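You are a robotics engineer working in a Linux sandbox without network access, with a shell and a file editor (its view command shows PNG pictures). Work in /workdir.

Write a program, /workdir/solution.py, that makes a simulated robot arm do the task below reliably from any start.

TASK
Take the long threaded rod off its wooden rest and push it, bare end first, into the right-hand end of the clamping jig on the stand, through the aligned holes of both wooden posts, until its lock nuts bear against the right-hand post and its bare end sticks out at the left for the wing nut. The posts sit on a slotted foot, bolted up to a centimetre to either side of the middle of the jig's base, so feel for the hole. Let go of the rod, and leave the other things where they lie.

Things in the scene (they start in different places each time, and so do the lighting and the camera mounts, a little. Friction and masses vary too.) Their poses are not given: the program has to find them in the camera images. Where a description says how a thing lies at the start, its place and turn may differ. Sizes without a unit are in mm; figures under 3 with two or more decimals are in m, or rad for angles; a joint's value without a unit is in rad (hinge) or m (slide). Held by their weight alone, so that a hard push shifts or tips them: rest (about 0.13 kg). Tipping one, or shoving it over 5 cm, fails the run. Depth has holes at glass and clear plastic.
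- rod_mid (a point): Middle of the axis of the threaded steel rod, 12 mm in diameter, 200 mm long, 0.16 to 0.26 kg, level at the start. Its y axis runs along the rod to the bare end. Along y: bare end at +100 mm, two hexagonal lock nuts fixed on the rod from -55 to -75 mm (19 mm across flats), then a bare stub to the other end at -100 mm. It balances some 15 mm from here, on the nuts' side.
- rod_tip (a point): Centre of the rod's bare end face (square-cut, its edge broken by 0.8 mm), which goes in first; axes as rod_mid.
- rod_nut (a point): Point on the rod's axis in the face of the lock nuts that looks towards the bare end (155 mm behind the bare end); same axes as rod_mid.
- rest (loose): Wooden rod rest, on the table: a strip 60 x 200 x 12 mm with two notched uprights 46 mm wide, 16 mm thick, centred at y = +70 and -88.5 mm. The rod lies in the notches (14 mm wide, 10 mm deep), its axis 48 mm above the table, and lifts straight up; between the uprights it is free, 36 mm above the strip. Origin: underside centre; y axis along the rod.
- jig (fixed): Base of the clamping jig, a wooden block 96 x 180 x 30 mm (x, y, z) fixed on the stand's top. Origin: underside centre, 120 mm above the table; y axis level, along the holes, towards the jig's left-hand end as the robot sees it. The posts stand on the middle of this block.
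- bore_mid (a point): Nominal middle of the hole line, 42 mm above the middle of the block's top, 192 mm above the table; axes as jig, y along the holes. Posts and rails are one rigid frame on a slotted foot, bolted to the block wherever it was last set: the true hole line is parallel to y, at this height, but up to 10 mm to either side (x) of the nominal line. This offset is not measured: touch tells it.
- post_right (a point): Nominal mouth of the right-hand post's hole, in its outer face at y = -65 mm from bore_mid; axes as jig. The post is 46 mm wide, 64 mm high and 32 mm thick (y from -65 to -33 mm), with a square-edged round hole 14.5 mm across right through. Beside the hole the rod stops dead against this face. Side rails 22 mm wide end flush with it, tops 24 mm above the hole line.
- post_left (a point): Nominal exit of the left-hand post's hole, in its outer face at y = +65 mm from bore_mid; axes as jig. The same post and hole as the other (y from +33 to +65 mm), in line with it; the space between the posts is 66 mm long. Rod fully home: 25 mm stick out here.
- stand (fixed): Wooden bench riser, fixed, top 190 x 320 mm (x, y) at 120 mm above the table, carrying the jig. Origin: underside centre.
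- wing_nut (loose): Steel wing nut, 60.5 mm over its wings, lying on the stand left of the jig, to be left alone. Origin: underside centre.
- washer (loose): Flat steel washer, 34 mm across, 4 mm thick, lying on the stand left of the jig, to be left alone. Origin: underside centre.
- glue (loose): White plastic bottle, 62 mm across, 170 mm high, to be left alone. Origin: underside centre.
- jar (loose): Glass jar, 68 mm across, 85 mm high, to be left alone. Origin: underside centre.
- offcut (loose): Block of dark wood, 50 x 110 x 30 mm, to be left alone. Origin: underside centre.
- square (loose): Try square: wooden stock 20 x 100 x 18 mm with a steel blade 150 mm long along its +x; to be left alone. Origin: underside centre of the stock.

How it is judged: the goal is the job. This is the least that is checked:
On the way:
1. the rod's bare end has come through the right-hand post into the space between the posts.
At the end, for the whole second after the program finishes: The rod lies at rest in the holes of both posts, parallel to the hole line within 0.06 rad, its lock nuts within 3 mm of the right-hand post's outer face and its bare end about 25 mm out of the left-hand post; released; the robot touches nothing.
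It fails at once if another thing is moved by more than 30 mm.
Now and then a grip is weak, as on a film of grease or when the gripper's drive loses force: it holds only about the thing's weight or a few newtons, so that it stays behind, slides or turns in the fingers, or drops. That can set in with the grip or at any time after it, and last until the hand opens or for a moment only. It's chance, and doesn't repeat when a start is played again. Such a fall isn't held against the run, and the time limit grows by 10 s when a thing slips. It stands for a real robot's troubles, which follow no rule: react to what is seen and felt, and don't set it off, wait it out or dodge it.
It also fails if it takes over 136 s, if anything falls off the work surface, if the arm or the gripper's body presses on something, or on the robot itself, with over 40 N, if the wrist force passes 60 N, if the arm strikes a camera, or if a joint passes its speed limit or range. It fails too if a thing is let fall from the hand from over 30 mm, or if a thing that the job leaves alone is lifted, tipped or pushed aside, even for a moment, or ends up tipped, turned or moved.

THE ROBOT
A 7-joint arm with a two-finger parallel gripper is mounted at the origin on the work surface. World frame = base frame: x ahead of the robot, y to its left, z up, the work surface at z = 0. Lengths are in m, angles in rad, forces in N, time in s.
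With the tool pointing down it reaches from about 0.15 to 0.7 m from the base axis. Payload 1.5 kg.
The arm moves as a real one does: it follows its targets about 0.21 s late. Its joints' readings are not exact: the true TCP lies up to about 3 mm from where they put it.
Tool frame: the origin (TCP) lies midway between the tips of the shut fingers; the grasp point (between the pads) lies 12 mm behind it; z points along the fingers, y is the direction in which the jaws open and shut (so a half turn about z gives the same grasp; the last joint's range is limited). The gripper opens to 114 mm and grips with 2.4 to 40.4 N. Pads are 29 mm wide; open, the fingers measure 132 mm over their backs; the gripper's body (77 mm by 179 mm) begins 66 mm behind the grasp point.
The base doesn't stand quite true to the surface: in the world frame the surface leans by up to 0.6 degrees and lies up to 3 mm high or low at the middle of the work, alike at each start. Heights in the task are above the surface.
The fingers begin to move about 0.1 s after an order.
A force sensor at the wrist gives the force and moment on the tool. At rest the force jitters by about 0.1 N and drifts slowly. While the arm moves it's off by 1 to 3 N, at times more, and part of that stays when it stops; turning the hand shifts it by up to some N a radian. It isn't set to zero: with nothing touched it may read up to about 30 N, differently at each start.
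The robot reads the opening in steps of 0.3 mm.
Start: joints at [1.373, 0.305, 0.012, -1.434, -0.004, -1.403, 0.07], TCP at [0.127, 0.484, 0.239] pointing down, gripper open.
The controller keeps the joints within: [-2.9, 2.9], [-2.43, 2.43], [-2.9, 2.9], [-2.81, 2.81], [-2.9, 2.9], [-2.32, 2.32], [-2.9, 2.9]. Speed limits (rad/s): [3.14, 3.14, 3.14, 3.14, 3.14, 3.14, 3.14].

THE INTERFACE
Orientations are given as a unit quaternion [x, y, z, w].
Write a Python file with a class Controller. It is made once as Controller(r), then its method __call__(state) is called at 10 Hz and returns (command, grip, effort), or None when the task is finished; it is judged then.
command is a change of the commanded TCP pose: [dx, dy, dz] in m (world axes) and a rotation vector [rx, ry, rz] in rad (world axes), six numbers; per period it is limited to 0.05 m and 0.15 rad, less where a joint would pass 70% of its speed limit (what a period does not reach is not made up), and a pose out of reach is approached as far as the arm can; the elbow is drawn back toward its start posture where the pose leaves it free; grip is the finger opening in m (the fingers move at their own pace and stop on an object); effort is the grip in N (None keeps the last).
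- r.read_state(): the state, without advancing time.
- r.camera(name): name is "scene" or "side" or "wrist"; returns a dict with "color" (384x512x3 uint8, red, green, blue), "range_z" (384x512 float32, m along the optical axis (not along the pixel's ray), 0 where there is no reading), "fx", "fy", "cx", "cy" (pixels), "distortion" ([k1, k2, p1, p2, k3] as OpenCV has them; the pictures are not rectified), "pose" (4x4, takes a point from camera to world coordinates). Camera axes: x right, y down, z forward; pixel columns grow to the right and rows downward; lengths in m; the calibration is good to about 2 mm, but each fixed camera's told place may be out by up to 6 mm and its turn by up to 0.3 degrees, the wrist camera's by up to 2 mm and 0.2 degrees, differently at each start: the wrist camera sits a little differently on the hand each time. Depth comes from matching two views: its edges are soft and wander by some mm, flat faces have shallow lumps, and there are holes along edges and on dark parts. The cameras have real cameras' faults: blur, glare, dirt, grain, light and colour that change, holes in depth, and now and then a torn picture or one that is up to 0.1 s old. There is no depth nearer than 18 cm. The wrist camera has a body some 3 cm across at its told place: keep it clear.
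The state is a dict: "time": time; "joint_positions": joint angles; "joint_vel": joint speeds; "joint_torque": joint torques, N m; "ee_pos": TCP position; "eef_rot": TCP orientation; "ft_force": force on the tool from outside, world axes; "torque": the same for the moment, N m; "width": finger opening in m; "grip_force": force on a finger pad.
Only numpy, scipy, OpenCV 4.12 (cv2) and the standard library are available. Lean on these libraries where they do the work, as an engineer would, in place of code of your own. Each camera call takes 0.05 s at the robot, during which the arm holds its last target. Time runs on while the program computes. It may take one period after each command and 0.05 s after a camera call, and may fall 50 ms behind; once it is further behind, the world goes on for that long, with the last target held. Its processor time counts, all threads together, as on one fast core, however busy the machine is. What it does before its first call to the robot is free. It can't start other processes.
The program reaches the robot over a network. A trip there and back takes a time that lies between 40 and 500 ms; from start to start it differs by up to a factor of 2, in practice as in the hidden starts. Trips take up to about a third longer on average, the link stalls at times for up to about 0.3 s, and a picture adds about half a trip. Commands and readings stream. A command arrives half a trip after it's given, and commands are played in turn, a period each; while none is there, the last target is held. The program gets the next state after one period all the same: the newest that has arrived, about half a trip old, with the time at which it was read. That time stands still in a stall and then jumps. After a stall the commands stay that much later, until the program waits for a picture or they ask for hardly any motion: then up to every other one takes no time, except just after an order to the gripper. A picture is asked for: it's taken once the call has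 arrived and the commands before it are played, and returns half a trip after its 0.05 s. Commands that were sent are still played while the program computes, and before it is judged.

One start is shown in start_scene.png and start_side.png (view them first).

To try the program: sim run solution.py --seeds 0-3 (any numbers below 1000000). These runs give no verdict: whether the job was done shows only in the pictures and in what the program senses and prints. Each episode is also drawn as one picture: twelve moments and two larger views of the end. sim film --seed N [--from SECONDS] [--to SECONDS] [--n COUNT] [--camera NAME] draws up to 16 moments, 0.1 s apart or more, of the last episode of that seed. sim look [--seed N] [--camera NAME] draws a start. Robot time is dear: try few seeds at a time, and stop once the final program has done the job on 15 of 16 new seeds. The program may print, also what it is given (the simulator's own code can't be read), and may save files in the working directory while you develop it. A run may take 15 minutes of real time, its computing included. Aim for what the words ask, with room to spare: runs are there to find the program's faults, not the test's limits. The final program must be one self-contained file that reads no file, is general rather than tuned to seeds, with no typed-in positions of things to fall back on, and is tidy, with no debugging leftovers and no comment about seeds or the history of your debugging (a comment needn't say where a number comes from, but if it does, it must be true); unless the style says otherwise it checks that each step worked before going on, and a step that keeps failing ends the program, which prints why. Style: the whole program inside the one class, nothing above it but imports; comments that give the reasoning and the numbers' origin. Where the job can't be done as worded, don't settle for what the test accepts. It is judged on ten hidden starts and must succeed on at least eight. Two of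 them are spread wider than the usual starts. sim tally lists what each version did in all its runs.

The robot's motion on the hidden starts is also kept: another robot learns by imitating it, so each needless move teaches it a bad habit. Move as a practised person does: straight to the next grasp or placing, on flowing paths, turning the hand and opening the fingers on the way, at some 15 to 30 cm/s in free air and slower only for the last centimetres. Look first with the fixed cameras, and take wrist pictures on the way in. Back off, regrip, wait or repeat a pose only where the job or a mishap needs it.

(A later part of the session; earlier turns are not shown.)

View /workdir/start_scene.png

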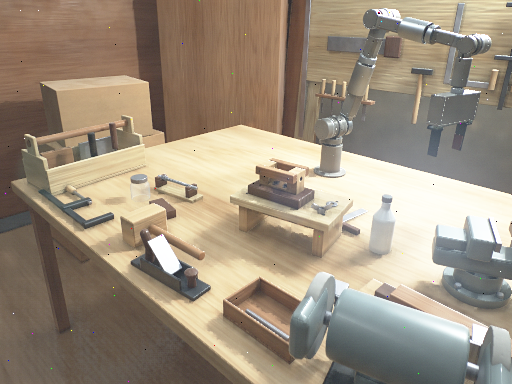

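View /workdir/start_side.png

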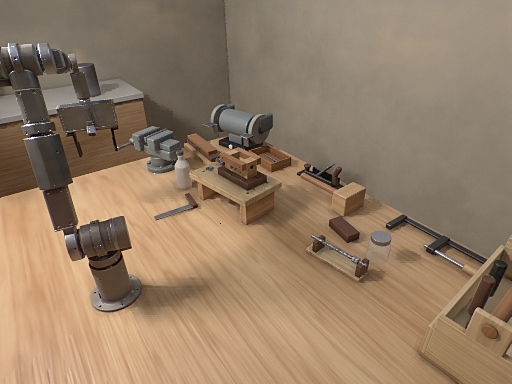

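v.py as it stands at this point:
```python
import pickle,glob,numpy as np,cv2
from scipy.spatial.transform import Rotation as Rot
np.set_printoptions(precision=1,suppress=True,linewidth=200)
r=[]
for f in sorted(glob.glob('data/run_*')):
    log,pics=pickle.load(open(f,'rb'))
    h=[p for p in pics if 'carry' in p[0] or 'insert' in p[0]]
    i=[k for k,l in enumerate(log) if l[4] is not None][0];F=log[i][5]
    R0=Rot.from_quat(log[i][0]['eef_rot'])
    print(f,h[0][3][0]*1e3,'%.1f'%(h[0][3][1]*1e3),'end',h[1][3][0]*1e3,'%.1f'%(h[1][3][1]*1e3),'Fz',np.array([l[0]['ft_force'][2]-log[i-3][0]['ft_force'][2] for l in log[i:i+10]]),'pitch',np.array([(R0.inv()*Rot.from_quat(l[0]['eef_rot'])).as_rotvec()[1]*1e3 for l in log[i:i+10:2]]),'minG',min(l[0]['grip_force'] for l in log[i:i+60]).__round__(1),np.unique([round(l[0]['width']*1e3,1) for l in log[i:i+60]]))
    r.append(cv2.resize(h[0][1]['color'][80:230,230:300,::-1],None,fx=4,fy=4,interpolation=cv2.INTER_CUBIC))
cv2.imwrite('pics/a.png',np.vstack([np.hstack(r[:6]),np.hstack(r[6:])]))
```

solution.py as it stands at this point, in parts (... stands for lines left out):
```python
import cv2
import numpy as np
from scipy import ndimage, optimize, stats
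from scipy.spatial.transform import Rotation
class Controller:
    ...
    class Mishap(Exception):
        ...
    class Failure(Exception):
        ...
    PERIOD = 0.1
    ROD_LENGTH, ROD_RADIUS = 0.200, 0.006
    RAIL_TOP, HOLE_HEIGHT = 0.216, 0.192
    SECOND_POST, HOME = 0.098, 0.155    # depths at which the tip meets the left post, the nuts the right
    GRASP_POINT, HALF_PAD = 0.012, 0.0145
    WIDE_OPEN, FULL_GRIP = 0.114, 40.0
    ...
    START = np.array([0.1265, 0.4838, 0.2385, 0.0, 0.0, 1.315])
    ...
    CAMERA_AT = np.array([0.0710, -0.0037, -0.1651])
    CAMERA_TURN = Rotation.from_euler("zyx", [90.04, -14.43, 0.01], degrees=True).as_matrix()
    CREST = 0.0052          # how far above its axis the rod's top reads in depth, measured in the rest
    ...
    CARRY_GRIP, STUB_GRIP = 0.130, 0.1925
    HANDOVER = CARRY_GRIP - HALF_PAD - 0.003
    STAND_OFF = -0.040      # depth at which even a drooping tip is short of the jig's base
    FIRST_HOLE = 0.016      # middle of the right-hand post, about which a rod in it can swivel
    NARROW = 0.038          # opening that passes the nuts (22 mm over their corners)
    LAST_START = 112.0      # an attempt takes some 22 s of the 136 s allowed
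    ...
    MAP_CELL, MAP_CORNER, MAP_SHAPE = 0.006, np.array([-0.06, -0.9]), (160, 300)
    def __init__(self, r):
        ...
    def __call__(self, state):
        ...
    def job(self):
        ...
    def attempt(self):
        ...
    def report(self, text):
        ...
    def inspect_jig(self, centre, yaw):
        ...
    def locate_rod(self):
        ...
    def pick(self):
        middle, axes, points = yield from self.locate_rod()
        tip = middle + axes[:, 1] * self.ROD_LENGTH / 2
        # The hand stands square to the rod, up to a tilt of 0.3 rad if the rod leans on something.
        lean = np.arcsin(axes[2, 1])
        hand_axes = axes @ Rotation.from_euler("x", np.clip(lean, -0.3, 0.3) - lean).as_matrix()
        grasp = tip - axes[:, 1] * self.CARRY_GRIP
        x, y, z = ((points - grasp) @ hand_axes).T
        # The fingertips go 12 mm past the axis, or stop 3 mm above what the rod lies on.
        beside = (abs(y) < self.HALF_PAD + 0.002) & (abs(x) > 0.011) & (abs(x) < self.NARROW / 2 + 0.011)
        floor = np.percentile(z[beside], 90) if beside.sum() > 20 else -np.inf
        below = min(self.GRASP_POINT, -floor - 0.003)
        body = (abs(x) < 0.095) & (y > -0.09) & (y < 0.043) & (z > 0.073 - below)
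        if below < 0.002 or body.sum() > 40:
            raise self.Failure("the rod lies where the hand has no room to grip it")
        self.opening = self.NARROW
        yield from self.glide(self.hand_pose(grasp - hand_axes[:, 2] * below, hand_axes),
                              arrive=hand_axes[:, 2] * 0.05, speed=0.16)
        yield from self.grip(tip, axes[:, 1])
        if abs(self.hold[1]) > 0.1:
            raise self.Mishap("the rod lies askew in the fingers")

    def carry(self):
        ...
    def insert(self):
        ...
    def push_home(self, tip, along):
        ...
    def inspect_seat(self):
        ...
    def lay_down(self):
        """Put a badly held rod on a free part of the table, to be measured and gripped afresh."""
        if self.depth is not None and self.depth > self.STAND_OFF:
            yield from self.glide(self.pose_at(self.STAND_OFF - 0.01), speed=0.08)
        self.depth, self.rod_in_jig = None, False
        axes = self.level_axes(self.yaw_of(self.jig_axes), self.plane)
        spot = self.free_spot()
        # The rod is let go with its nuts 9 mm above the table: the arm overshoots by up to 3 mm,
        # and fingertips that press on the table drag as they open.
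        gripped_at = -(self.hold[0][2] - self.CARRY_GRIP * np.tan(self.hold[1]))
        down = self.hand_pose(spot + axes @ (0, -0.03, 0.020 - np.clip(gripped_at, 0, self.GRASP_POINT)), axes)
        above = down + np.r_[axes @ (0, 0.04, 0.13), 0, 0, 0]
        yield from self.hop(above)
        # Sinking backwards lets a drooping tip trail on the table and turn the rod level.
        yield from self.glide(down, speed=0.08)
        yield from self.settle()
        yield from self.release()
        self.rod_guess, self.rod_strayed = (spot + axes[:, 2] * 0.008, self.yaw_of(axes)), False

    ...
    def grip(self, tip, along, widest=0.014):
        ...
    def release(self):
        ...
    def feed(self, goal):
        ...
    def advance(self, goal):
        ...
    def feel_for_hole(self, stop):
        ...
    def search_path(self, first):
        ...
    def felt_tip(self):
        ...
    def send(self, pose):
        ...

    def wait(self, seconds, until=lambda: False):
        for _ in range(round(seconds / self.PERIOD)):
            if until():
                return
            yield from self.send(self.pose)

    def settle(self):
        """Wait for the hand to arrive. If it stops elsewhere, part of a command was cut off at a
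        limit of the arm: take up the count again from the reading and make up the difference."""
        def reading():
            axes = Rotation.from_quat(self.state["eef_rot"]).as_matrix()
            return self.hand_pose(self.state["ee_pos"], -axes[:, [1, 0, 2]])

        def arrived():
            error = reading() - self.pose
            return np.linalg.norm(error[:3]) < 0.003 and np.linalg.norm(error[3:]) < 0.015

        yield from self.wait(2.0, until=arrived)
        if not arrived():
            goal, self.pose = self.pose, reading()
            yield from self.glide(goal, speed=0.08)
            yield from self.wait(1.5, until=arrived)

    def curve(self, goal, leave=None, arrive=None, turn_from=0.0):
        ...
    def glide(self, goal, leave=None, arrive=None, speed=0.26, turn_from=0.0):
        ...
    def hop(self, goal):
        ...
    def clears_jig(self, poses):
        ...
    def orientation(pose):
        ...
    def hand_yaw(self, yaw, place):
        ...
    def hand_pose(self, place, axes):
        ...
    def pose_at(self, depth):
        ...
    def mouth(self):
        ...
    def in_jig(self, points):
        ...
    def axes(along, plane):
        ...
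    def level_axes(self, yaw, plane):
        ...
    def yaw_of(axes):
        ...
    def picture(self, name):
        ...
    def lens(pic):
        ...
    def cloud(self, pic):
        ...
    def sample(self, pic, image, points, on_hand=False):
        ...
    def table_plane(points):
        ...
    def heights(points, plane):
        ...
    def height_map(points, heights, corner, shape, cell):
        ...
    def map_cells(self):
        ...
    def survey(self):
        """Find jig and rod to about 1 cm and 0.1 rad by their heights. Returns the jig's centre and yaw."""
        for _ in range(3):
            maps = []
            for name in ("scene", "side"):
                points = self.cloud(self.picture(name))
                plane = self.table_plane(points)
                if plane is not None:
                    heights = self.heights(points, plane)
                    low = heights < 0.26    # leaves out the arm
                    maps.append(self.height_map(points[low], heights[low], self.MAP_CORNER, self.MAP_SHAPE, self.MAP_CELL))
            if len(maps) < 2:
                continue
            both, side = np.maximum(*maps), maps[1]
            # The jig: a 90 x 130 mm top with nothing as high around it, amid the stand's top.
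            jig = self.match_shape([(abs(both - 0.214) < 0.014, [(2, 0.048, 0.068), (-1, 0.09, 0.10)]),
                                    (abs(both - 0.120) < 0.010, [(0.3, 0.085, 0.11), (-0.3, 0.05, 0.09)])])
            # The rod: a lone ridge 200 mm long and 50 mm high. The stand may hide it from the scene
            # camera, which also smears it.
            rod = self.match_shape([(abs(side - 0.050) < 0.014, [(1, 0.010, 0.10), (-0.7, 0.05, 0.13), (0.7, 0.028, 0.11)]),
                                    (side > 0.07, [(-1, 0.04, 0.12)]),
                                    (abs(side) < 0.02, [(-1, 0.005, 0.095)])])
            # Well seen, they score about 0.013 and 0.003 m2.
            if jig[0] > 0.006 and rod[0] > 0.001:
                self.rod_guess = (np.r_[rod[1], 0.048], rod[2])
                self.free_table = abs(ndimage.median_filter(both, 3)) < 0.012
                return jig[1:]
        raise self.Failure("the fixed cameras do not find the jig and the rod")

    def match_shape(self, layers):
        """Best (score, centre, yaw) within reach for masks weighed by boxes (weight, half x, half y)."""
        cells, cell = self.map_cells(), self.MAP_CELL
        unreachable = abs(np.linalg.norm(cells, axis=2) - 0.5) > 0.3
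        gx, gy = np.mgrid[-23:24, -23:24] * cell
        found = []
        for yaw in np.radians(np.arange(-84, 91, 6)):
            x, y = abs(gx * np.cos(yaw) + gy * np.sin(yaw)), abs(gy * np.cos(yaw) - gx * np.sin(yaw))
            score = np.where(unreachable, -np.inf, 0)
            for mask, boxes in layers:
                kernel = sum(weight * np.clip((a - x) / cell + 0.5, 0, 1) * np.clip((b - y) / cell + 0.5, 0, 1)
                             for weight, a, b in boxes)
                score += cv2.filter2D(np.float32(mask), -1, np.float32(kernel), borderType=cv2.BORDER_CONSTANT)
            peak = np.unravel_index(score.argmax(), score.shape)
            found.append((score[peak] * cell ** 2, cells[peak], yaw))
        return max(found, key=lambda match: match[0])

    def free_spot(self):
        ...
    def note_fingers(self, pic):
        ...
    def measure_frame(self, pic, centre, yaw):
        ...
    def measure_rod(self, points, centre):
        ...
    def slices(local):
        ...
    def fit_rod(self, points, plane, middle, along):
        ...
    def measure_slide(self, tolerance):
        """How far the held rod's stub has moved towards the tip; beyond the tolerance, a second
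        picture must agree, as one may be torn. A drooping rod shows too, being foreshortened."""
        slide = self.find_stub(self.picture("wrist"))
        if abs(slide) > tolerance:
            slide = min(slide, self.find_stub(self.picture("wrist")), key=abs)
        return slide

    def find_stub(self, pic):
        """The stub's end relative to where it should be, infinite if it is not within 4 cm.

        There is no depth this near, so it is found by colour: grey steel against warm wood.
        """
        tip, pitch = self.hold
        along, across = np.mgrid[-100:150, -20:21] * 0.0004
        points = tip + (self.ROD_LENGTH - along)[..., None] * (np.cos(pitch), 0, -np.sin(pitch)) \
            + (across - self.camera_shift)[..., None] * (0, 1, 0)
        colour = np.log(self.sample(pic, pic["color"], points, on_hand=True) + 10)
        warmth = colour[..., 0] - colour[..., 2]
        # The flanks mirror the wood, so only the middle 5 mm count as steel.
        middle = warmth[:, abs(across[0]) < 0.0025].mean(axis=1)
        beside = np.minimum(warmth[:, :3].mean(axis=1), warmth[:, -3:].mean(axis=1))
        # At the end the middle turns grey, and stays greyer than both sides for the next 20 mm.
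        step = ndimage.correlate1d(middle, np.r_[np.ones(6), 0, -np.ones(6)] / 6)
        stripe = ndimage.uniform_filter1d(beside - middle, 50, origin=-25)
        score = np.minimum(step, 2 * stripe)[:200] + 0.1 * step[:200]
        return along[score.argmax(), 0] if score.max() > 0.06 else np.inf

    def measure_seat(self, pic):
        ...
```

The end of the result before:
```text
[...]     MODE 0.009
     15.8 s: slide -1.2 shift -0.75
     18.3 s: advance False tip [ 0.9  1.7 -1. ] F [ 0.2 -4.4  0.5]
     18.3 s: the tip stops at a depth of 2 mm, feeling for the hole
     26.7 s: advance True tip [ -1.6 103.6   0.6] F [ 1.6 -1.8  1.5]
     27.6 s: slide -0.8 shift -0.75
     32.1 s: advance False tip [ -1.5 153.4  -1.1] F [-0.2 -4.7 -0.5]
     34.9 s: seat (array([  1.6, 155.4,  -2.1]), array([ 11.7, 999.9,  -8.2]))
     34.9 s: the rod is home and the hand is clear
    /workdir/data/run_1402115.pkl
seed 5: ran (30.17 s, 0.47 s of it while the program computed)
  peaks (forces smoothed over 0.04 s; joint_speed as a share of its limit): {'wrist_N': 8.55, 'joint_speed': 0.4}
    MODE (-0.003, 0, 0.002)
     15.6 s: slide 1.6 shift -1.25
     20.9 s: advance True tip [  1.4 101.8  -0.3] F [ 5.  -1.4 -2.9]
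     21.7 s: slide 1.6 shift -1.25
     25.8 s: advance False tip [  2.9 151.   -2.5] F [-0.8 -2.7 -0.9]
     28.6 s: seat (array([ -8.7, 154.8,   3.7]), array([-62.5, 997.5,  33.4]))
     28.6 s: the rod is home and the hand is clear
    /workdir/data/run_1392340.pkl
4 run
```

```bash
cd /workdir; python3 - <<'E'
s=open('solution.py').read()
def rep(a,b):
    global s
    assert s.count(a)==1,a
    s=s.replace(a,b)
a=s.index("        grasp = tip - axes[:, 1] * self.CARRY_GRIP");b=s.index("    def carry")
s=s[:a]+'''        # A fallen rod may leave no room at the usual grip; one nearer the tip serves to move it.
        for reach in (self.CARRY_GRIP, 0.110, 0.090):
            grasp = tip - axes[:, 1] * reach
            x, y, z = ((points - grasp) @ hand_axes).T
            # The fingertips go 12 mm past the axis, or stop 3 mm above what the rod lies on.
            beside = (abs(y) < self.HALF_PAD + 0.002) & (abs(x) > 0.011) & (abs(x) < self.NARROW / 2 + 0.011)
            floor = np.percentile(z[beside], 90) if beside.sum() > 20 else -np.inf
            below = min(self.GRASP_POINT, -floor - 0.003)
            # The gripper's body and the camera, with 5 mm to spare.
            body = (abs(x) < 0.095) & (y > -0.09) & (y < 0.043) & (z > 0.073 - below)
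            if below > 0.002 and body.sum() < 40:
                break
        else:
            raise self.Failure("the rod lies where the hand has no room to grip it")
        self.opening = self.NARROW
        yield from self.glide(self.hand_pose(grasp - hand_axes[:, 2] * below, hand_axes),
                              arrive=hand_axes[:, 2] * 0.05, speed=0.16)
        yield from self.grip(tip, axes[:, 1])
        if reach != self.CARRY_GRIP or abs(self.hold[1]) > 0.1:
            raise self.Mishap("the rod could not be gripped as the jig needs it")

'''+s[b:]
rep('''        gripped_at = -(self.hold[0][2] - self.CARRY_GRIP * np.tan(self.hold[1]))
        down = self.hand_pose(spot + axes @ (0, -0.03, 0.020 - np.clip(gripped_at, 0, self.GRASP_POINT)), axes)
''','''        tip, pitch = self.hold
        below = np.clip(-tip[2] - tip[0] * np.tan(pitch), 0, self.GRASP_POINT)
        down = self.hand_pose(spot + axes @ (0, self.ROD_LENGTH / 2 + tip[0], 0.020 - below), axes)
''')
rep('''        yield from self.glide(down, speed=0.08)
        yield from self.settle()
''','''        yield from self.glide(down, speed=0.08)
        yield from self.wait(1.5, until=self.arrived)
''')
a=s.index("    def settle");b=s.index("    def curve")
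s=s[:a]+'''    def read_pose(self):
        tool = Rotation.from_quat(self.state["eef_rot"]).as_matrix()
        return self.hand_pose(self.state["ee_pos"], -tool[:, [1, 0, 2]])

    def arrived(self):
        error = self.read_pose() - self.pose
        return np.linalg.norm(error[:3]) < 0.003 and np.linalg.norm(error[3:]) < 0.015

    def settle(self):
        """Wait for the hand to arrive in free air. If it stops elsewhere, part of a command was cut
        off at a limit of the arm: count on from the reading and make up the difference."""
        yield from self.wait(2.0, until=self.arrived)
        if not self.arrived():
            goal, self.pose = self.pose, self.read_pose()
            yield from self.glide(goal, speed=0.08)
            yield from self.wait(1.5, until=self.arrived)
        if not self.arrived():
            raise self.Failure("the arm cannot reach the hole line")

'''+s[b:]
rep('''        slide = self.find_stub(self.picture("wrist"))
        if abs(slide) > tolerance:
            slide = min(slide, self.find_stub(self.picture("wrist")), key=abs)
''','''        slide = self.find_stub(self.picture("wrist"))
        if abs(slide) > tolerance:
            slide = min(slide, self.find_stub(self.picture("wrist")), key=abs)
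''')
rep('''        # At the end the middle turns grey''','''        # Something grey behind the stub, such as the jar's lid, hides it. Touch must then decide.
        wood = np.log(np.median(pic["color"][:200:4, ::4], axis=(0, 1)) + 10) @ (1, 0, -1)
        if np.percentile(beside[abs(along[:, 0] - 0.005) < 0.015], 25) < 0.4 * wood:
            return 0.0
        # At the end the middle turns grey''')
rep('''                self.rod_guess = (np.r_[rod[1], 0.048], rod[2])
''','''                # Which end is which shows only from near; first view it the way that suits the wrist.
                self.rod_guess = (np.r_[rod[1], 0.048], rod[2] + np.pi * (rod[2] < -1))
''')
open('solution.py','w').write(s)
E
cat > v.py <<'E'
import pickle,glob,numpy as np,cv2
src=open('solution.py').read().replace("            peak = np.unravel_index","            self.S.append(score*cell**2)\n            peak = np.unravel_index").replace("        return along[score.argmax(), 0]","        print('  [%.2f %.2f %.2f]'%(score.max(),wood,np.percentile(beside[abs(along[:, 0] - 0.005) < 0.015], 25)),end='')\n        return along[score.argmax(), 0]")
exec(src)
for f in sorted(glob.glob('data/run_*')):
    log,pics=pickle.load(open(f,'rb'));s=Controller(None);s.S=[];it=iter(pics);s.picture=lambda n:next(it)[1]
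    j=s.survey();out=[]
    for S,c in((np.max(s.S[:30],0),j[0]),(np.max(s.S[30:],0),s.rod_guess[0][:2])):
        out+=[S.max()*1e3,S[np.linalg.norm(s.map_cells()-c,axis=2)>0.12].max()*1e3]
    print(np.round(out,1),np.round(j[0],2),round(j[1],2),np.round(s.rod_guess[0][:2],2),round(s.rod_guess[1],2),end='')
    for p in pics:
        if p[3] is not None: s.hold,s.camera_shift=p[3:5];print(' %.1f'%(s.find_stub(p[1])*1e3),end='')
    print()
E
python3 v.py
```

```text
[14.2  2.5  3.   0.7] [0.62 0.16] -0.31 [ 0.55 -0.37] -0.84  [0.44 0.59 0.60] 0.8  [0.43 0.59 0.59] 0.8
[13.9  2.6  3.2  1.8] [0.5 0.1] -0.21 [ 0.54 -0.34] 0.0  [0.27 0.38 0.36] -1.2  [0.23 0.28 0.24] -1.6
[12.9  2.4  2.9  0.3] [0.63 0.12] -0.21 [ 0.5  -0.35] 0.1  [0.39 0.65 0.60] 0.8  [0.45 0.62 0.63] 0.8
[13.9  3.   2.8  0.3] [0.56 0.24] -0.21 [ 0.55 -0.31] -0.21  [0.40 0.32 0.33] 0.4  [0.39 0.35 0.37] 0.4
[14.4  2.7  3.1  0.2] [0.51 0.07] 0.21 [ 0.57 -0.38] 0.0  [0.47 0.55 0.52] -1.6  [0.49 0.54 0.57] 0.0
[14.2  2.9  2.4  0.5] [0.66 0.12] -0.1 [ 0.55 -0.15] 0.84  [0.44 0.56 0.46] -0.4  [0.50 0.57 0.59] -0.4
[13.   2.8  2.9  2.5] [0.55 0.27] -0.21 [ 0.55 -0.32] 0.73  [0.45 0.58 0.55] 1.6  [0.44 0.59 0.58] 1.6
[13.3  2.8  3.   0.2] [0.66 0.07] -0.21 [ 0.5  -0.24] 0.21  [0.46 0.51 0.52] 0.8  [0.46 0.55 0.54] 0.8
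[13.8  2.9  3.1  0.5] [0.52 0.13] 0.1 [ 0.44 -0.41] -0.84  [0.50 0.52 0.51] 0.0  [0.50 0.51 0.55] 0.0
[14.   2.8  3.   0. ] [0.63 0.19] -0.21 [ 0.49 -0.27] 0.1  [0.44 0.54 0.57] -1.6  [0.43 0.53 0.52] -1.6
[12.9  2.8  2.8  0.3] [0.61 0.09] 0.0 [ 0.51 -0.24] 0.31  [0.40 0.74 0.79] -1.6  [0.41 0.74 0.76] -1.6
[13.4  2.8  2.8  2.3] [0.57 0.24] -0.21 [ 0.58 -0.34] 0.42  [0.44 0.58 0.57] -1.2  [0.45 0.57 0.62] -0.8
[14.   2.7  3.3  0.8] [0.51 0.19] 0.21 [ 0.44 -0.38] -0.52  [0.36 0.49 0.48] -0.4  [0.36 0.50 0.46] -0.4
[13.8  2.6  2.8  0.8] [0.63 0.09] -0.21 [ 0.5  -0.38] 0.21  [0.40 0.55 0.53] 0.8  [0.38 0.56 0.52] 0.8
[12.9  2.9  2.5  1.5] [0.61 0.07] 0.0 [ 0.52 -0.25] 0.73  [0.44 0.50 0.49] 0.4  [0.42 0.48 0.52] 0.0
[14.4  2.7  2.9  2.1] [0.55 0.1 ] -0.21 [ 0.55 -0.3 ] 0.21  [0.39 0.54 0.42] -0.4  [0.46 0.53 0.56] -1.2
```

```bash
cd /workdir; cat > v.py <<'E'
import pickle,glob,numpy as np,cv2
src=open('solution.py').read().replace("            peak = np.unravel_index","            self.S.append(score*cell**2)\n            peak = np.unravel_index").replace("            both, side = np.maximum(*maps), maps[1]","            both, side = np.maximum(*maps), maps[1];self.M=maps")
exec(src);ims=[]
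for f in sorted(glob.glob('data/run_*'))+sorted(glob.glob('data/ex1_140[45]*')):
    log,pics=pickle.load(open(f,'rb'));s=Controller(None);s.S=[];it=iter(pics);s.picture=lambda n:next(it)[1]
    j=s.survey();S=np.max(s.S[30:],0);c=s.map_cells();T=np.where(np.linalg.norm(c-s.rod_guess[0][:2],axis=2)>0.12,S,-1);k=np.unravel_index(T.argmax(),T.shape)
    print('%.1f %.1f'%(S.max()*1e3,T.max()*1e3),c[k],s.rod_guess)
    if T.max()>0.0017 and len(ims)<4:
        r=[]
        for M in s.M:
            I=cv2.applyColorMap(np.clip(M/0.13*255,0,255).astype(np.uint8),cv2.COLORMAP_TURBO);I[M<-.5]=0;cv2.circle(I,(int(k[1]),int(k[0])),20,(255,255,255));r.append(cv2.resize(I[::-1,::-1],None,fx=2.5,fy=2.5,interpolation=cv2.INTER_NEAREST))
        ims.append(np.hstack(r))
if ims:cv2.imwrite('pics/a.png',np.vstack(ims))
E
python3 v.py
```

View /workdir/pics/a.png

```text
3.0 0.7 [0.795 0.087] (array([ 0.549, -0.369,  0.048]), np.float64(-0.8377580409572782))
3.2 1.8 [0.795 0.027] (array([ 0.543, -0.345,  0.048]), np.float64(0.0))
2.9 0.3 [0.783 0.159] (array([ 0.495, -0.351,  0.048]), np.float64(0.10471975511965978))
2.8 0.3 [ 0.633 -0.219] (array([ 0.549, -0.309,  0.048]), np.float64(-0.20943951023931956))
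3.1 0.2 [0.609 0.501] (array([ 0.573, -0.375,  0.048]), np.float64(0.0))
2.4 0.5 [ 0.669 -0.159] (array([ 0.549, -0.153,  0.048]), np.float64(0.8377580409572782))
2.9 2.5 [0.789 0.033] (array([ 0.555, -0.315,  0.048]), np.float64(0.7330382858376184))
3.0 0.2 [0.795 0.069] (array([ 0.495, -0.237,  0.048]), np.float64(0.20943951023931956))
3.1 0.5 [0.609 0.513] (array([ 0.435, -0.411,  0.048]), np.float64(-0.8377580409572782))
3.0 0.0 [0.045 0.195] (array([ 0.489, -0.273,  0.048]), np.float64(0.10471975511965978))
2.8 0.3 [0.621 0.501] (array([ 0.507, -0.243,  0.048]), np.float64(0.3141592653589793))
2.8 2.3 [0.795 0.033] (array([ 0.579, -0.345,  0.048]), np.float64(0.4188790204786391))
3.3 0.8 [0.795 0.033] (array([ 0.441, -0.375,  0.048]), np.float64(-0.5235987755982988))
2.8 0.8 [0.795 0.015] (array([ 0.501, -0.381,  0.048]), np.float64(0.20943951023931956))
2.5 1.5 [0.795 0.033] (array([ 0.525, -0.249,  0.048]), np.float64(0.7330382858376184))
2.9 2.1 [0.795 0.015] (array([ 0.549, -0.297,  0.048]), np.float64(0.20943951023931956))
2.9 0.3 [ 0.417 -0.123] (array([ 0.423, -0.243,  0.048]), np.float64(0.10471975511965978))
3.1 0.0 [-0.039  0.531] (array([ 0.477, -0.297,  0.048]), np.float64(0.0))
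```

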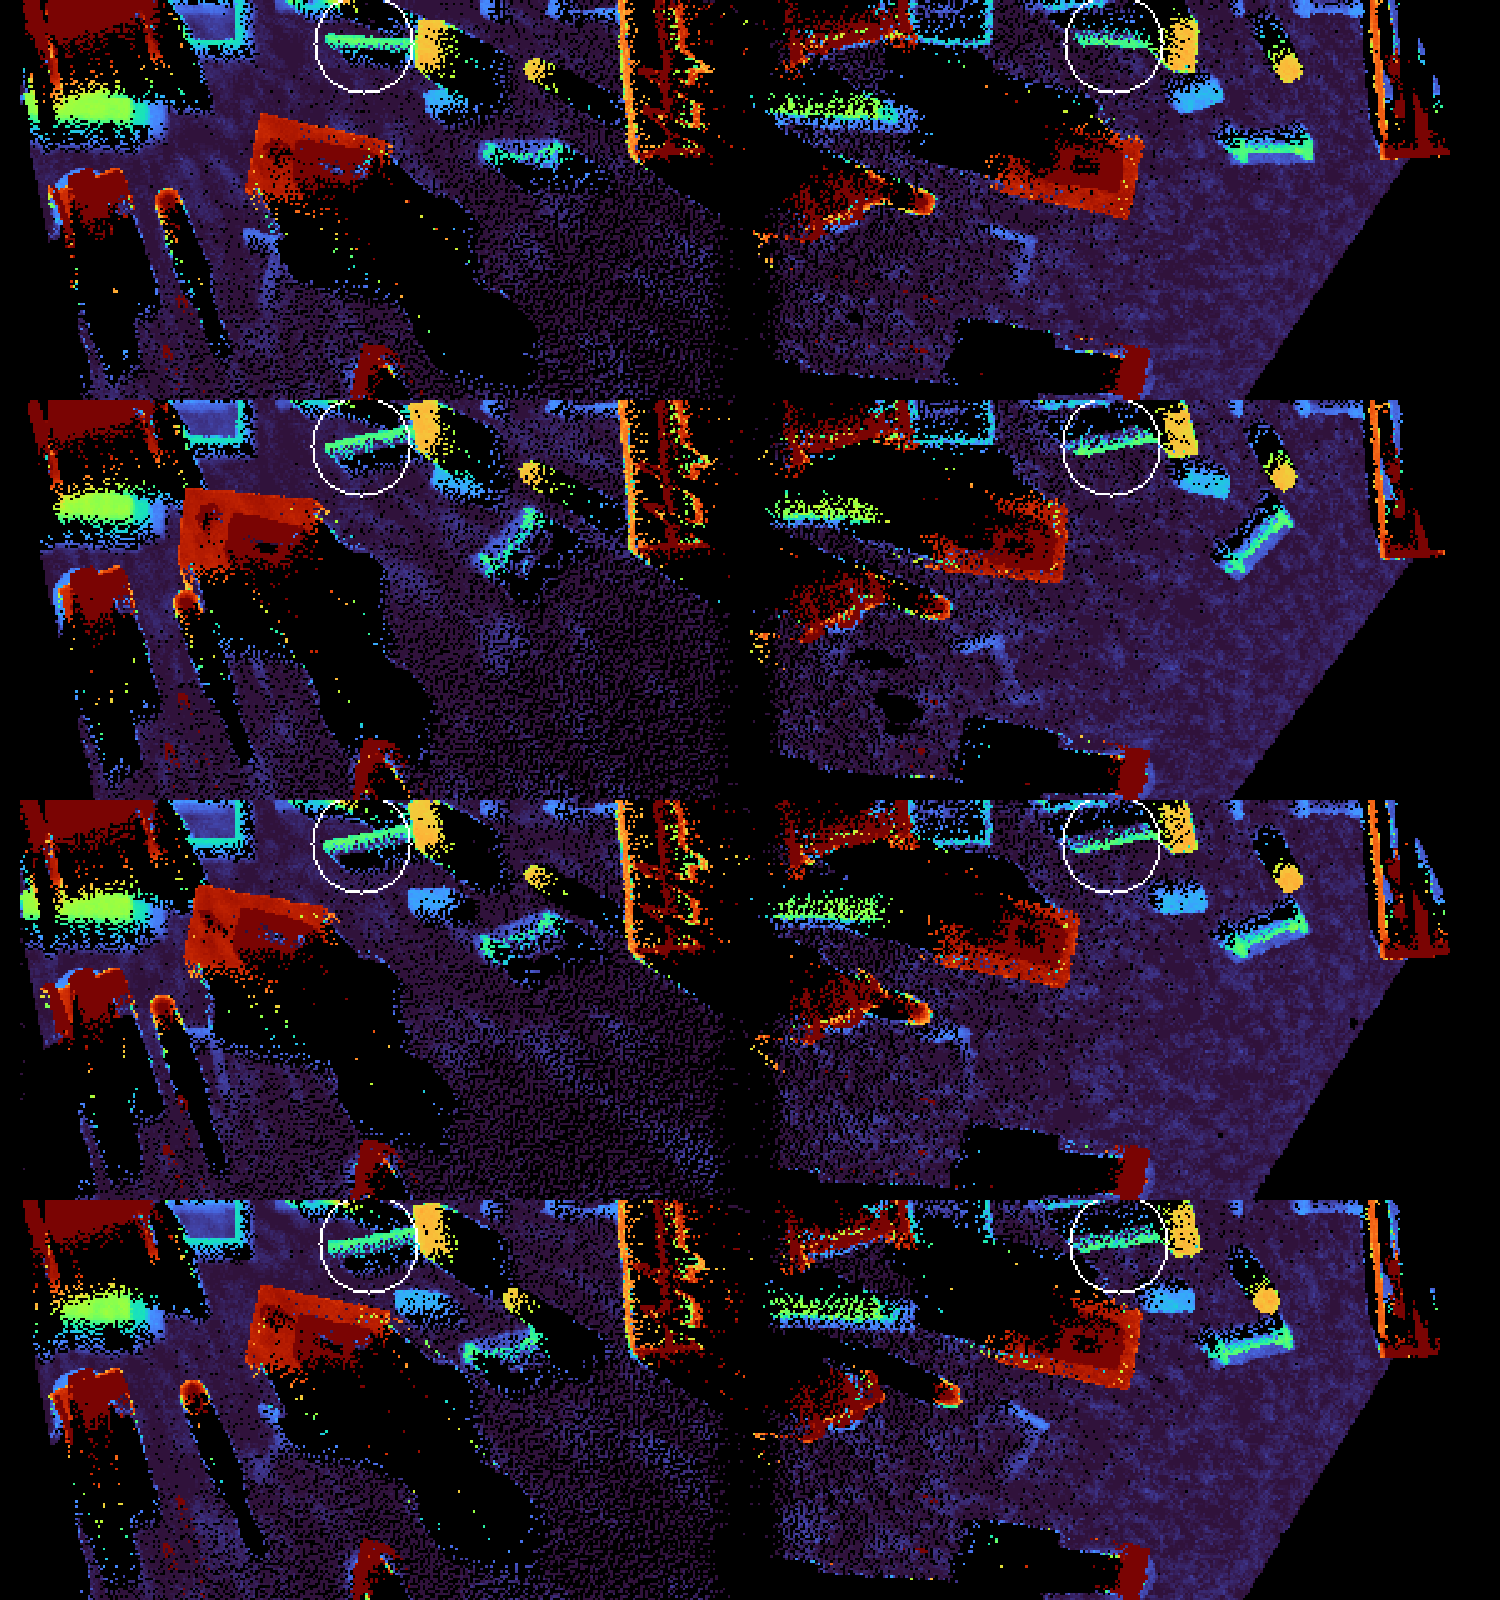

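```bash
cd /workdir; python3 - <<'E'
s=open('solution.py').read()
def rep(a,b):
    global s
    assert s.count(a)==1,a
    s=s.replace(a,b)
rep('''(-0.3, 0.05, 0.09)])])''','''(-0.3, 0.05, 0.09)])], 0.78)''')
rep('''[(-1, 0.005, 0.095)])])''','''[(-1, 0.005, 0.095)])], 0.72)''')
rep('''            # The rod: a lone ridge 200 mm long and 50 mm high. The stand may hide it from the scene
            # camera, which also smears it.
''','''            # The rod: a lone ridge 200 mm long and 50 mm high, within the arm's reach (tool handles
            # further off look alike). The scene camera smears it, or has the stand in the way.
''')
rep("def match_shape(self, layers):","def match_shape(self, layers, reach):")
rep("        unreachable = abs(np.linalg.norm(cells, axis=2) - 0.5) > 0.3\n","        unreachable = np.linalg.norm(cells, axis=2) > reach\n")
rep('''first view it the way that suits the wrist.
                self.rod_guess = (np.r_[rod[1], 0.048], rod[2] + np.pi * (rod[2] < -1))
''','''the first view must suit the wrist's range.
                awkward = np.arctan2(rod[1][1], rod[1][0]) - rod[2] > 1.1
                self.rod_guess = (np.r_[rod[1], 0.048], rod[2] + np.pi * awkward)
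''')
open('solution.py','w').write(s)
E
python3 v.py | cut -c1-30 | tr '\n' ';'; echo; sed -n 1,330p solution.py
```

```bash
cd /workdir; sim run solution.py --seeds 100-107 | grep -v -e printed
```

```text
3.0 0.3 [ 0.645 -0.291] (array;3.2 0.2 [ 0.543 -0.465] (array;2.9 0.2 [ 0.489 -0.231] (array;2.8 0.3 [ 0.633 -0.219] (array;3.1 0.0 [0.651 0.303] (array([;2.4 0.5 [ 0.669 -0.159] (array;2.9 0.1 [0.081 0.255] (array([;3.0 0.1 [ 0.513 -0.357] (array;3.1 0.4 [ 0.345 -0.495] (array;3.0 0.0 [0.027 0.189] (array([;2.8 0.0 [-0.015 -0.537] (array;2.8 0.1 [ 0.603 -0.225] (array;3.3 0.3 [ 0.507 -0.273] (array;2.8 0.1 [ 0.477 -0.261] (array;2.5 0.1 [0.051 0.303] (array([;2.9 0.1 [0.021 0.345] (array([;2.9 0.3 [ 0.417 -0.123] (array;3.1 0.0 [-0.039  0.531] (array;
import cv2
import numpy as np
from scipy import ndimage, optimize, stats
from scipy.spatial.transform import Rotation


class Controller:
    """Takes the threaded rod off its rest and pushes it home through both posts of the jig.

    The fixed cameras find jig and rod roughly; the wrist camera measures each as the hand passes
    over it. The rod is gripped near its balance point and fed in under force watch, feeling for a
    hole wherever it stops. That grip meets the post before the nuts do (and the rest's upright
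    forbids a grip behind the nuts), so the hand changes to the stub for the last 4 cm.

    The job is a generator that yields one command per period. Lengths are in m. A hand pose is
    [x, y, z, tilt about x, tilt about y, yaw]. Rod and jig axes are matrices with the columns
    (across, along, up). "Depth" is how far the rod's tip is past the right-hand post's outer face.
    """

    class Mishap(Exception):
        """A step went wrong in a way that a new attempt can mend."""

    class Failure(Exception):
        """The job cannot go on."""

    # From the task's description.
    PERIOD = 0.1
    ROD_LENGTH, ROD_RADIUS = 0.200, 0.006
    RAIL_TOP, HOLE_HEIGHT = 0.216, 0.192
    SECOND_POST, HOME = 0.098, 0.155    # depths at which the tip meets the left post, the nuts the right
    GRASP_POINT, HALF_PAD = 0.012, 0.0145
    WIDE_OPEN, FULL_GRIP = 0.114, 40.0

    # Commands are changes of the commanded pose, so its first value must be known. This is the
    # stated start pose, refined by where the readings settle; the first reading is 4 mm off it.
    START = np.array([0.1265, 0.4838, 0.2385, 0.0, 0.0, 1.315])
    # The wrist camera's told pose in the tool frame, read off with the arm at rest.
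    CAMERA_AT = np.array([0.0710, -0.0037, -0.1651])
    CAMERA_TURN = Rotation.from_euler("zyx", [90.04, -14.43, 0.01], degrees=True).as_matrix()
    CREST = 0.0052          # how far above its axis the rod's top reads in depth, measured in the rest

    # Grips, measured back from the tip. The first has the balance point (115 mm) at the pads' edge
    # and still brings the tip 14 mm into the left post, so the rod can be let go there. The second
    # is on the stub, 3 mm behind the nuts: should it slide, the fingers push on the nuts.
    CARRY_GRIP, STUB_GRIP = 0.130, 0.1925
    HANDOVER = CARRY_GRIP - HALF_PAD - 0.003
    STAND_OFF = -0.040      # depth at which even a drooping tip is short of the jig's base
    FIRST_HOLE = 0.016      # middle of the right-hand post, about which a rod in it can swivel
    NARROW = 0.038          # opening that passes the nuts (22 mm over their corners)
    LAST_START = 112.0      # an attempt takes some 22 s of the 136 s allowed

    # Grid of the fixed cameras' height map; it covers the arm's reach in front of the base.
    MAP_CELL, MAP_CORNER, MAP_SHAPE = 0.006, np.array([-0.06, -0.9]), (160, 300)

    def __init__(self, r):
        self.robot = r
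        self.state = None
        self.pose = self.START.copy()
        self.opening = self.WIDE_OPEN
        self.rays = {}
        self.finger_edges = []
        self.camera_shift = 0.0
        self.free_table = self.plane = None
        self.seen_mouth = self.jig_axes = None
        self.aim, self.slant = np.zeros(2), np.zeros(2)     # corrections (across, up) found by touch
        self.rod_guess = None       # (middle, yaw) where the rod should be lying
        self.rod_strayed = False    # it fell, and may be some way from there
        self.rod_in_jig = self.jig_doubted = False
        self.hold = None            # (tip, pitch) of the rod in the tool frame while it is held
        self.depth = None           # commanded depth while the held rod is on the hole line
        self.free_force = np.zeros(3)
        self.steps = self.job()

    def __call__(self, state):
        self.state = state
        command = next(self.steps, None)
        return None if command is None else (command, self.opening, self.FULL_GRIP)

    # ------------------------------------------------------------------ the job

    def job(self):
        try:
            jig_guess = self.survey()
            yield from self.inspect_jig(*jig_guess)
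            for _ in range(6):
                if self.state["time"] > self.LAST_START:
                    break
                try:
                    yield from self.attempt()
                    self.report("the rod is home and the hand is clear")
                    return
                except self.Mishap as mishap:
                    self.report(mishap)
            raise self.Failure("one attempt after another has gone wrong")
        except self.Failure as failure:
            self.report(f"giving up: {failure}")

    def attempt(self):
        if self.hold is not None:
            yield from self.lay_down()
        if self.jig_doubted and not self.rod_in_jig:
            self.opening, self.jig_doubted = self.WIDE_OPEN, False
            yield from self.inspect_jig((self.mouth() + self.jig_axes[:, 1] * 0.065)[:2], self.yaw_of(self.jig_axes))
        if self.rod_in_jig:
            rod = yield from self.inspect_seat()
        else:
            yield from self.pick()
            yield from self.carry()
            rod = yield from self.insert()
        for _ in range(3):
            yield from self.push_home(*rod)
            rod = yield from self.inspect_seat()
            gap = self.HOME - self.in_jig(rod[0])[1]
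            if gap < 0.0015:
                return
            self.report(f"the nuts are still {gap * 1000:.0f} mm from the post")
        raise self.Failure("the rod will not go home")

    def report(self, text):
        print(f"{self.state['time']:5.1f} s: {text}")

    def inspect_jig(self, centre, yaw):
        """Measure the posts' frame from above; the way to the rod leads over it."""
        # This offset puts the frame clear of the fingers and their depth shadows. At this height
        # the arm is nearly straight at 0.66 m, so a far jig is viewed a little from the side.
        spot = centre + Rotation.from_euler("z", yaw).apply([-0.012, 0.025, 0])[:2]
        spot *= min(1.0, 0.655 / np.linalg.norm(spot))
        goal = np.r_[spot, self.RAIL_TOP + 0.06, 0, 0, self.hand_yaw(yaw - np.pi / 2, spot)]
        yield from self.glide(goal, leave=(goal[:3] - self.pose[:3]) * (1 / 3, 1 / 3, 1))
        for _ in range(3):
            # The arm runs 0.2 s late and a picture may be 0.1 s old: let it come to rest.
            yield from self.wait(0.3)
            pic = self.picture("wrist")
            frame = self.measure_frame(pic, centre, yaw)
            if frame is not None:
                self.seen_mouth, self.jig_axes = frame
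                self.note_fingers(pic)
                return
        raise self.Failure("the wrist camera does not find the posts' frame")

    def locate_rod(self):
        """Hover over the rod and measure it. Returns its middle, its axes and the points around it."""
        self.opening = self.WIDE_OPEN
        centre, yaw = self.rod_guess
        # A rod that is not where it should be is sought from higher up, in a widening search.
        detours = [(0, 0), (0, -0.12), (-0.15, 0), (0.12, 0), (0, 0.12)]
        for _ in range(8):
            middle, axes = self.rod_guess[0], self.level_axes(self.rod_guess[1], np.zeros(3))
            if self.rod_strayed:
                if not detours:
                    break
                spot = centre[:2] + self.level_axes(yaw, np.zeros(3))[:2, :2] @ detours.pop(0)
                spot *= min(1.0, 0.655 / np.linalg.norm(spot))
                goal = np.r_[spot, self.RAIL_TOP + 0.04, 0, 0, self.pose[5]]
            else:
                # From 10 cm up the whole rod is in view and beyond the camera's 18 cm blind range.
                goal = self.hand_pose(middle + axes @ (0, 0.008, 0.10), axes)
            yield from self.hop(goal)
            yield from self.wait(0.2)
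            pic = self.picture("wrist")
            self.note_fingers(pic)
            points = self.cloud(pic) + self.camera_shift * (pic["pose"][:3, :3] @ self.CAMERA_TURN[1])
            rod = self.measure_rod(points, goal[:2])
            if rod is None:
                self.rod_strayed = True
                continue
            close = not self.rod_strayed and rod[1][:, 1] @ axes[:, 1] > 0.8
            self.rod_guess, self.rod_strayed = (rod[0], self.yaw_of(rod[1])), False
            if close:
                return (*rod, points)
        raise self.Failure("the rod is nowhere to be seen")

    def pick(self):
        middle, axes, points = yield from self.locate_rod()
        tip = middle + axes[:, 1] * self.ROD_LENGTH / 2
        # The hand stands square to the rod, up to a tilt of 0.3 rad if the rod leans on something.
        lean = np.arcsin(axes[2, 1])
        hand_axes = axes @ Rotation.from_euler("x", np.clip(lean, -0.3, 0.3) - lean).as_matrix()
        # A fallen rod may leave no room at the usual grip; one nearer the tip serves to move it.
        for reach in (self.CARRY_GRIP, 0.110, 0.090):
            grasp = tip - axes[:, 1] * reach
            x, y, z = ((points - grasp) @ hand_axes).T
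            # The fingertips go 12 mm past the axis, or stop 3 mm above what the rod lies on.
            beside = (abs(y) < self.HALF_PAD + 0.002) & (abs(x) > 0.011) & (abs(x) < self.NARROW / 2 + 0.011)
            floor = np.percentile(z[beside], 90) if beside.sum() > 20 else -np.inf
            below = min(self.GRASP_POINT, -floor - 0.003)
            # The gripper's body and the camera, with 5 mm to spare.
            body = (abs(x) < 0.095) & (y > -0.09) & (y < 0.043) & (z > 0.073 - below)
            if below > 0.002 and body.sum() < 40:
                break
        else:
            raise self.Failure("the rod lies where the hand has no room to grip it")
        self.opening = self.NARROW
        yield from self.glide(self.hand_pose(grasp - hand_axes[:, 2] * below, hand_axes),
                              arrive=hand_axes[:, 2] * 0.05, speed=0.16)
        yield from self.grip(tip, axes[:, 1])
        if reach != self.CARRY_GRIP or abs(self.hold[1]) > 0.1:
            raise self.Mishap("the rod could not be gripped as the jig needs it")

    def carry(self):
        """Lift the rod straight out of the notches and swing it onto the hole line in one curve."""
        self.aim, self.slant = np.zeros(2), np.zeros(2)
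        goal = self.pose_at(self.STAND_OFF)
        for detour in np.arange(0, 0.25, 0.03):
            leave = np.array([0, 0, max(goal[2] - self.pose[2], 0.06) + detour])
            arrive = self.jig_axes @ (0, -0.02 - detour, detour / 2)
            if self.clears_jig(self.curve(goal, leave, arrive, turn_from=0.15)):
                break
        yield from self.glide(goal, leave, arrive, turn_from=0.15)
        self.depth = self.STAND_OFF
        if abs(self.measure_slide(0.004)) > 0.004:
            raise self.Mishap("the rod has moved in the fingers")
        yield from self.settle()

    def insert(self):
        """Feed the rod in as far as the first grip allows and let go. Returns its tip and direction."""
        self.free_force = self.state["ft_force"]
        yield from self.feed(self.HANDOVER)
        # Before letting go, make sure that the rod went in with the hand.
        slide = self.measure_slide(0.005)
        if not -0.025 < slide < 0.005:
            raise self.Mishap("the rod did not go in with the hand")
        self.rod_in_jig = True
        yield from self.release()
        if slide < -0.005:
            self.report(f"the rod slid back {-slide * 1000:.0f} mm in the fingers")
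            return (yield from self.inspect_seat())
        # Let go, the rod sinks onto the first hole's lip (1.25 mm of play) and, as it about balances
        # there, tips by up to 0.025 rad until the second hole stops it. Half of that is assumed.
        along = self.jig_axes @ (self.slant[0], 1, self.slant[1] + 0.012)
        lip = self.mouth() + self.jig_axes @ (self.aim[0], 0, self.aim[1] - 0.00125)
        return lip + along * self.HANDOVER, along

    def push_home(self, tip, along):
        """Grip the stub, push until the nuts bear against the post, and let go."""
        axes = self.axes(along, self.plane)
        goal = self.hand_pose(tip - axes[:, 1] * self.STUB_GRIP - axes[:, 2] * self.GRASP_POINT, axes)
        self.opening = self.NARROW
        yield from self.glide(goal, arrive=np.array([0, 0, max(self.pose[2] - goal[2] - 0.02, 0)]), speed=0.15)
        yield from self.grip(tip, axes[:, 1], widest=0.024)
        self.free_force = self.state["ft_force"]
        self.depth = self.in_jig(tip)[1]
        if self.depth < self.SECOND_POST + 0.004:
            # Not yet in the second hole: level the rod first, clear of that post's face.
            self.depth = min(self.depth, self.SECOND_POST - 0.005)
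            yield from self.glide(self.pose_at(self.depth), speed=0.03)
        yield from self.feed(self.HOME + 0.006)
        # Ease off before opening, or the hand springs forward.
        self.depth = min(self.depth, self.felt_tip()[1])
        yield from self.glide(self.pose_at(self.depth))
        yield from self.release()

    def inspect_seat(self):
        """Rise clear of the rod and measure it in the jig. Returns its tip and direction."""
        self.opening = self.WIDE_OPEN
        back = min(-0.035, self.in_jig(self.pose[:3])[1] + 0.01)
        goal = self.hand_pose(self.mouth() + self.jig_axes @ (0, back, 0.065), self.jig_axes)
        yield from self.glide(goal, leave=np.array([0, 0, 0.04]), speed=0.15)
        for _ in range(2):
            yield from self.wait(0.2)
            rod = self.measure_seat(self.picture("wrist"))
            if rod is not None:
                return rod
        self.rod_in_jig, self.rod_strayed = False, True
        self.rod_guess = (self.mouth() - self.jig_axes[:, 1] * 0.13, self.yaw_of(self.jig_axes))
        raise self.Mishap("the rod is not in the jig")

    def lay_down(self):
        """Put a badly held rod on a free part of the table, to be measured and gripped afresh."""
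        if self.depth is not None and self.depth > self.STAND_OFF:
            yield from self.glide(self.pose_at(self.STAND_OFF - 0.01), speed=0.08)
        self.depth, self.rod_in_jig = None, False
        axes = self.level_axes(self.yaw_of(self.jig_axes), self.plane)
        spot = self.free_spot()
        # The rod is let go with its nuts 9 mm above the table: the arm overshoots by up to 3 mm,
        # and fingertips that press on the table drag as they open.
        tip, pitch = self.hold
        below = np.clip(-tip[2] - tip[0] * np.tan(pitch), 0, self.GRASP_POINT)
        down = self.hand_pose(spot + axes @ (0, self.ROD_LENGTH / 2 + tip[0], 0.020 - below), axes)
        above = down + np.r_[axes @ (0, 0.04, 0.13), 0, 0, 0]
        yield from self.hop(above)
        # Sinking backwards lets a drooping tip trail on the table and turn the rod level.
        yield from self.glide(down, speed=0.08)
        yield from self.wait(1.5, until=self.arrived)
        yield from self.release()
        self.rod_guess, self.rod_strayed = (spot + axes[:, 2] * 0.008, self.yaw_of(axes)), False

    # ------------------------------------------------------------------ touch

    def grip(self, tip, along, widest=0.014):
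        """Close on the rod, check the grip, and note how the rod lies in the hand."""
        for _ in range(3):
            self.opening = 0.0
            yield from self.wait(0.4)
            # The readings are up to about 1 s late; 2 s is ample for them to show the grip.
            yield from self.wait(2.0, until=lambda: self.state["grip_force"] > 0.7 * self.FULL_GRIP)
            if not 0.009 < self.state["width"] < widest:
                yield from self.release()
                raise self.Mishap("the fingers did not close on the rod")
            if self.state["grip_force"] > 0.7 * self.FULL_GRIP:
                hand = Rotation.from_quat(self.state["eef_rot"]).inv()
                local = hand.apply(along)
                # The pads centre and square the rod, so only its place in their plane is kept.
                self.hold = (hand.apply(tip - self.state["ee_pos"]) * (1, 0, 1), np.arctan2(local[2], -local[0]))
                return
            self.report("the grip is weak, gripping again")
            yield from self.release()
            yield from self.wait(2.0, until=lambda: self.state["width"] > widest)
        raise self.Failure("the gripper has no force")

    def release(self):
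        self.hold = self.depth = None
        self.opening = self.NARROW
        # The fingers start 0.1 s late and take 0.25 s for this stroke; the arm's lag covers the rest.
        yield from self.wait(0.2)

    def feed(self, goal):
        """Advance the tip to a depth, feeling for the hole at either post if it stops there."""
        for _ in range(4):
            if (yield from self.advance(goal)):
                return
            stop = self.felt_tip()[1]
            if stop > goal - 0.016 and stop > self.SECOND_POST + 0.006:
                return      # the nuts, or the fingers, are against the post
            if min(abs(stop), abs(stop - self.SECOND_POST)) > 0.010:
                yield from self.glide(self.pose_at(stop))
                raise self.Mishap(f"the rod jams at a depth of {stop * 1000:.0f} mm")
            yield from self.feel_for_hole(stop)
        raise self.Mishap("the rod keeps stopping")
```

```text
seed 100: ran (27.42 s, 0.46 s of it while the program computed)
  peaks (forces smoothed over 0.04 s; joint_speed as a share of its limit): {'wrist_N': 9.19, 'joint_speed': 0.29}
     26.0 s: the rod is home and the hand is clear
seed 101: ran (32.23 s, 0.38 s of it while the program computed)
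  peaks (forces smoothed over 0.04 s; joint_speed as a share of its limit): {'wrist_N': 9.39, 'joint_speed': 0.28}
     30.6 s: the rod is home and the hand is clear
seed 102: ran (29.97 s, 0.6 s of it while the program computed)
  peaks (forces smoothed over 0.04 s; joint_speed as a share of its limit): {'wrist_N': 7.14, 'joint_speed': 0.4}
     28.5 s: the rod is home and the hand is clear
seed 103: ran (30.0 s, 0.46 s of it while the program computed)
  peaks (forces smoothed over 0.04 s; joint_speed as a share of its limit): {'wrist_N': 9.49, 'joint_speed': 0.26}
     28.5 s: the rod is home and the hand is clear
seed 104: ran (37.16 s, 0.61 s of it while the program computed)
  peaks (forces smoothed over 0.04 s; joint_speed as a share of its limit): {'wrist_N': 5.8, 'joint_speed': 0.27}
     15.9 s: the rod has slipped out of the fingers
     35.7 s: the rod is home and the hand is clear
seed 105: ran (31.77 s, 0.44 s of it while the program computed)
  peaks (forces smoothed over 0.04 s; joint_speed as a share of its limit): {'wrist_N': 9.18, 'joint_speed': 0.29}
     30.2 s: the rod is home and the hand is clear
seed 106: ran (28.54 s, 0.46 s of it while the program computed)
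  peaks (forces smoothed over 0.04 s; joint_speed as a share of its limit): {'wrist_N': 8.51, 'joint_speed': 0.28}
     27.0 s: the rod is home and the hand is clear
seed 107: ran (28.82 s, 0.53 s of it while the program computed)
  peaks (forces smoothed over 0.04 s; joint_speed as a share of its limit): {'wrist_N': 9.54, 'joint_speed': 0.27}
     27.3 s: the rod is home and the hand is clear
seed 100 drawn, picture: /workdir/pics/film_57_100.png
seed 101 drawn, picture: /workdir/pics/film_57_101.png
seed 102 drawn, picture: /workdir/pics/film_57_102.png
seed 103 drawn, picture: /workdir/pics/film_57_103.png
seed 104 drawn, picture: /workdir/pics/film_57_104.png
seed 105 drawn, picture: /workdir/pics/film_57_105.png
seed 106 drawn, picture: /workdir/pics/film_57_106.png
seed 107 drawn, picture: /workdir/pics/film_57_107.png
8 run
```

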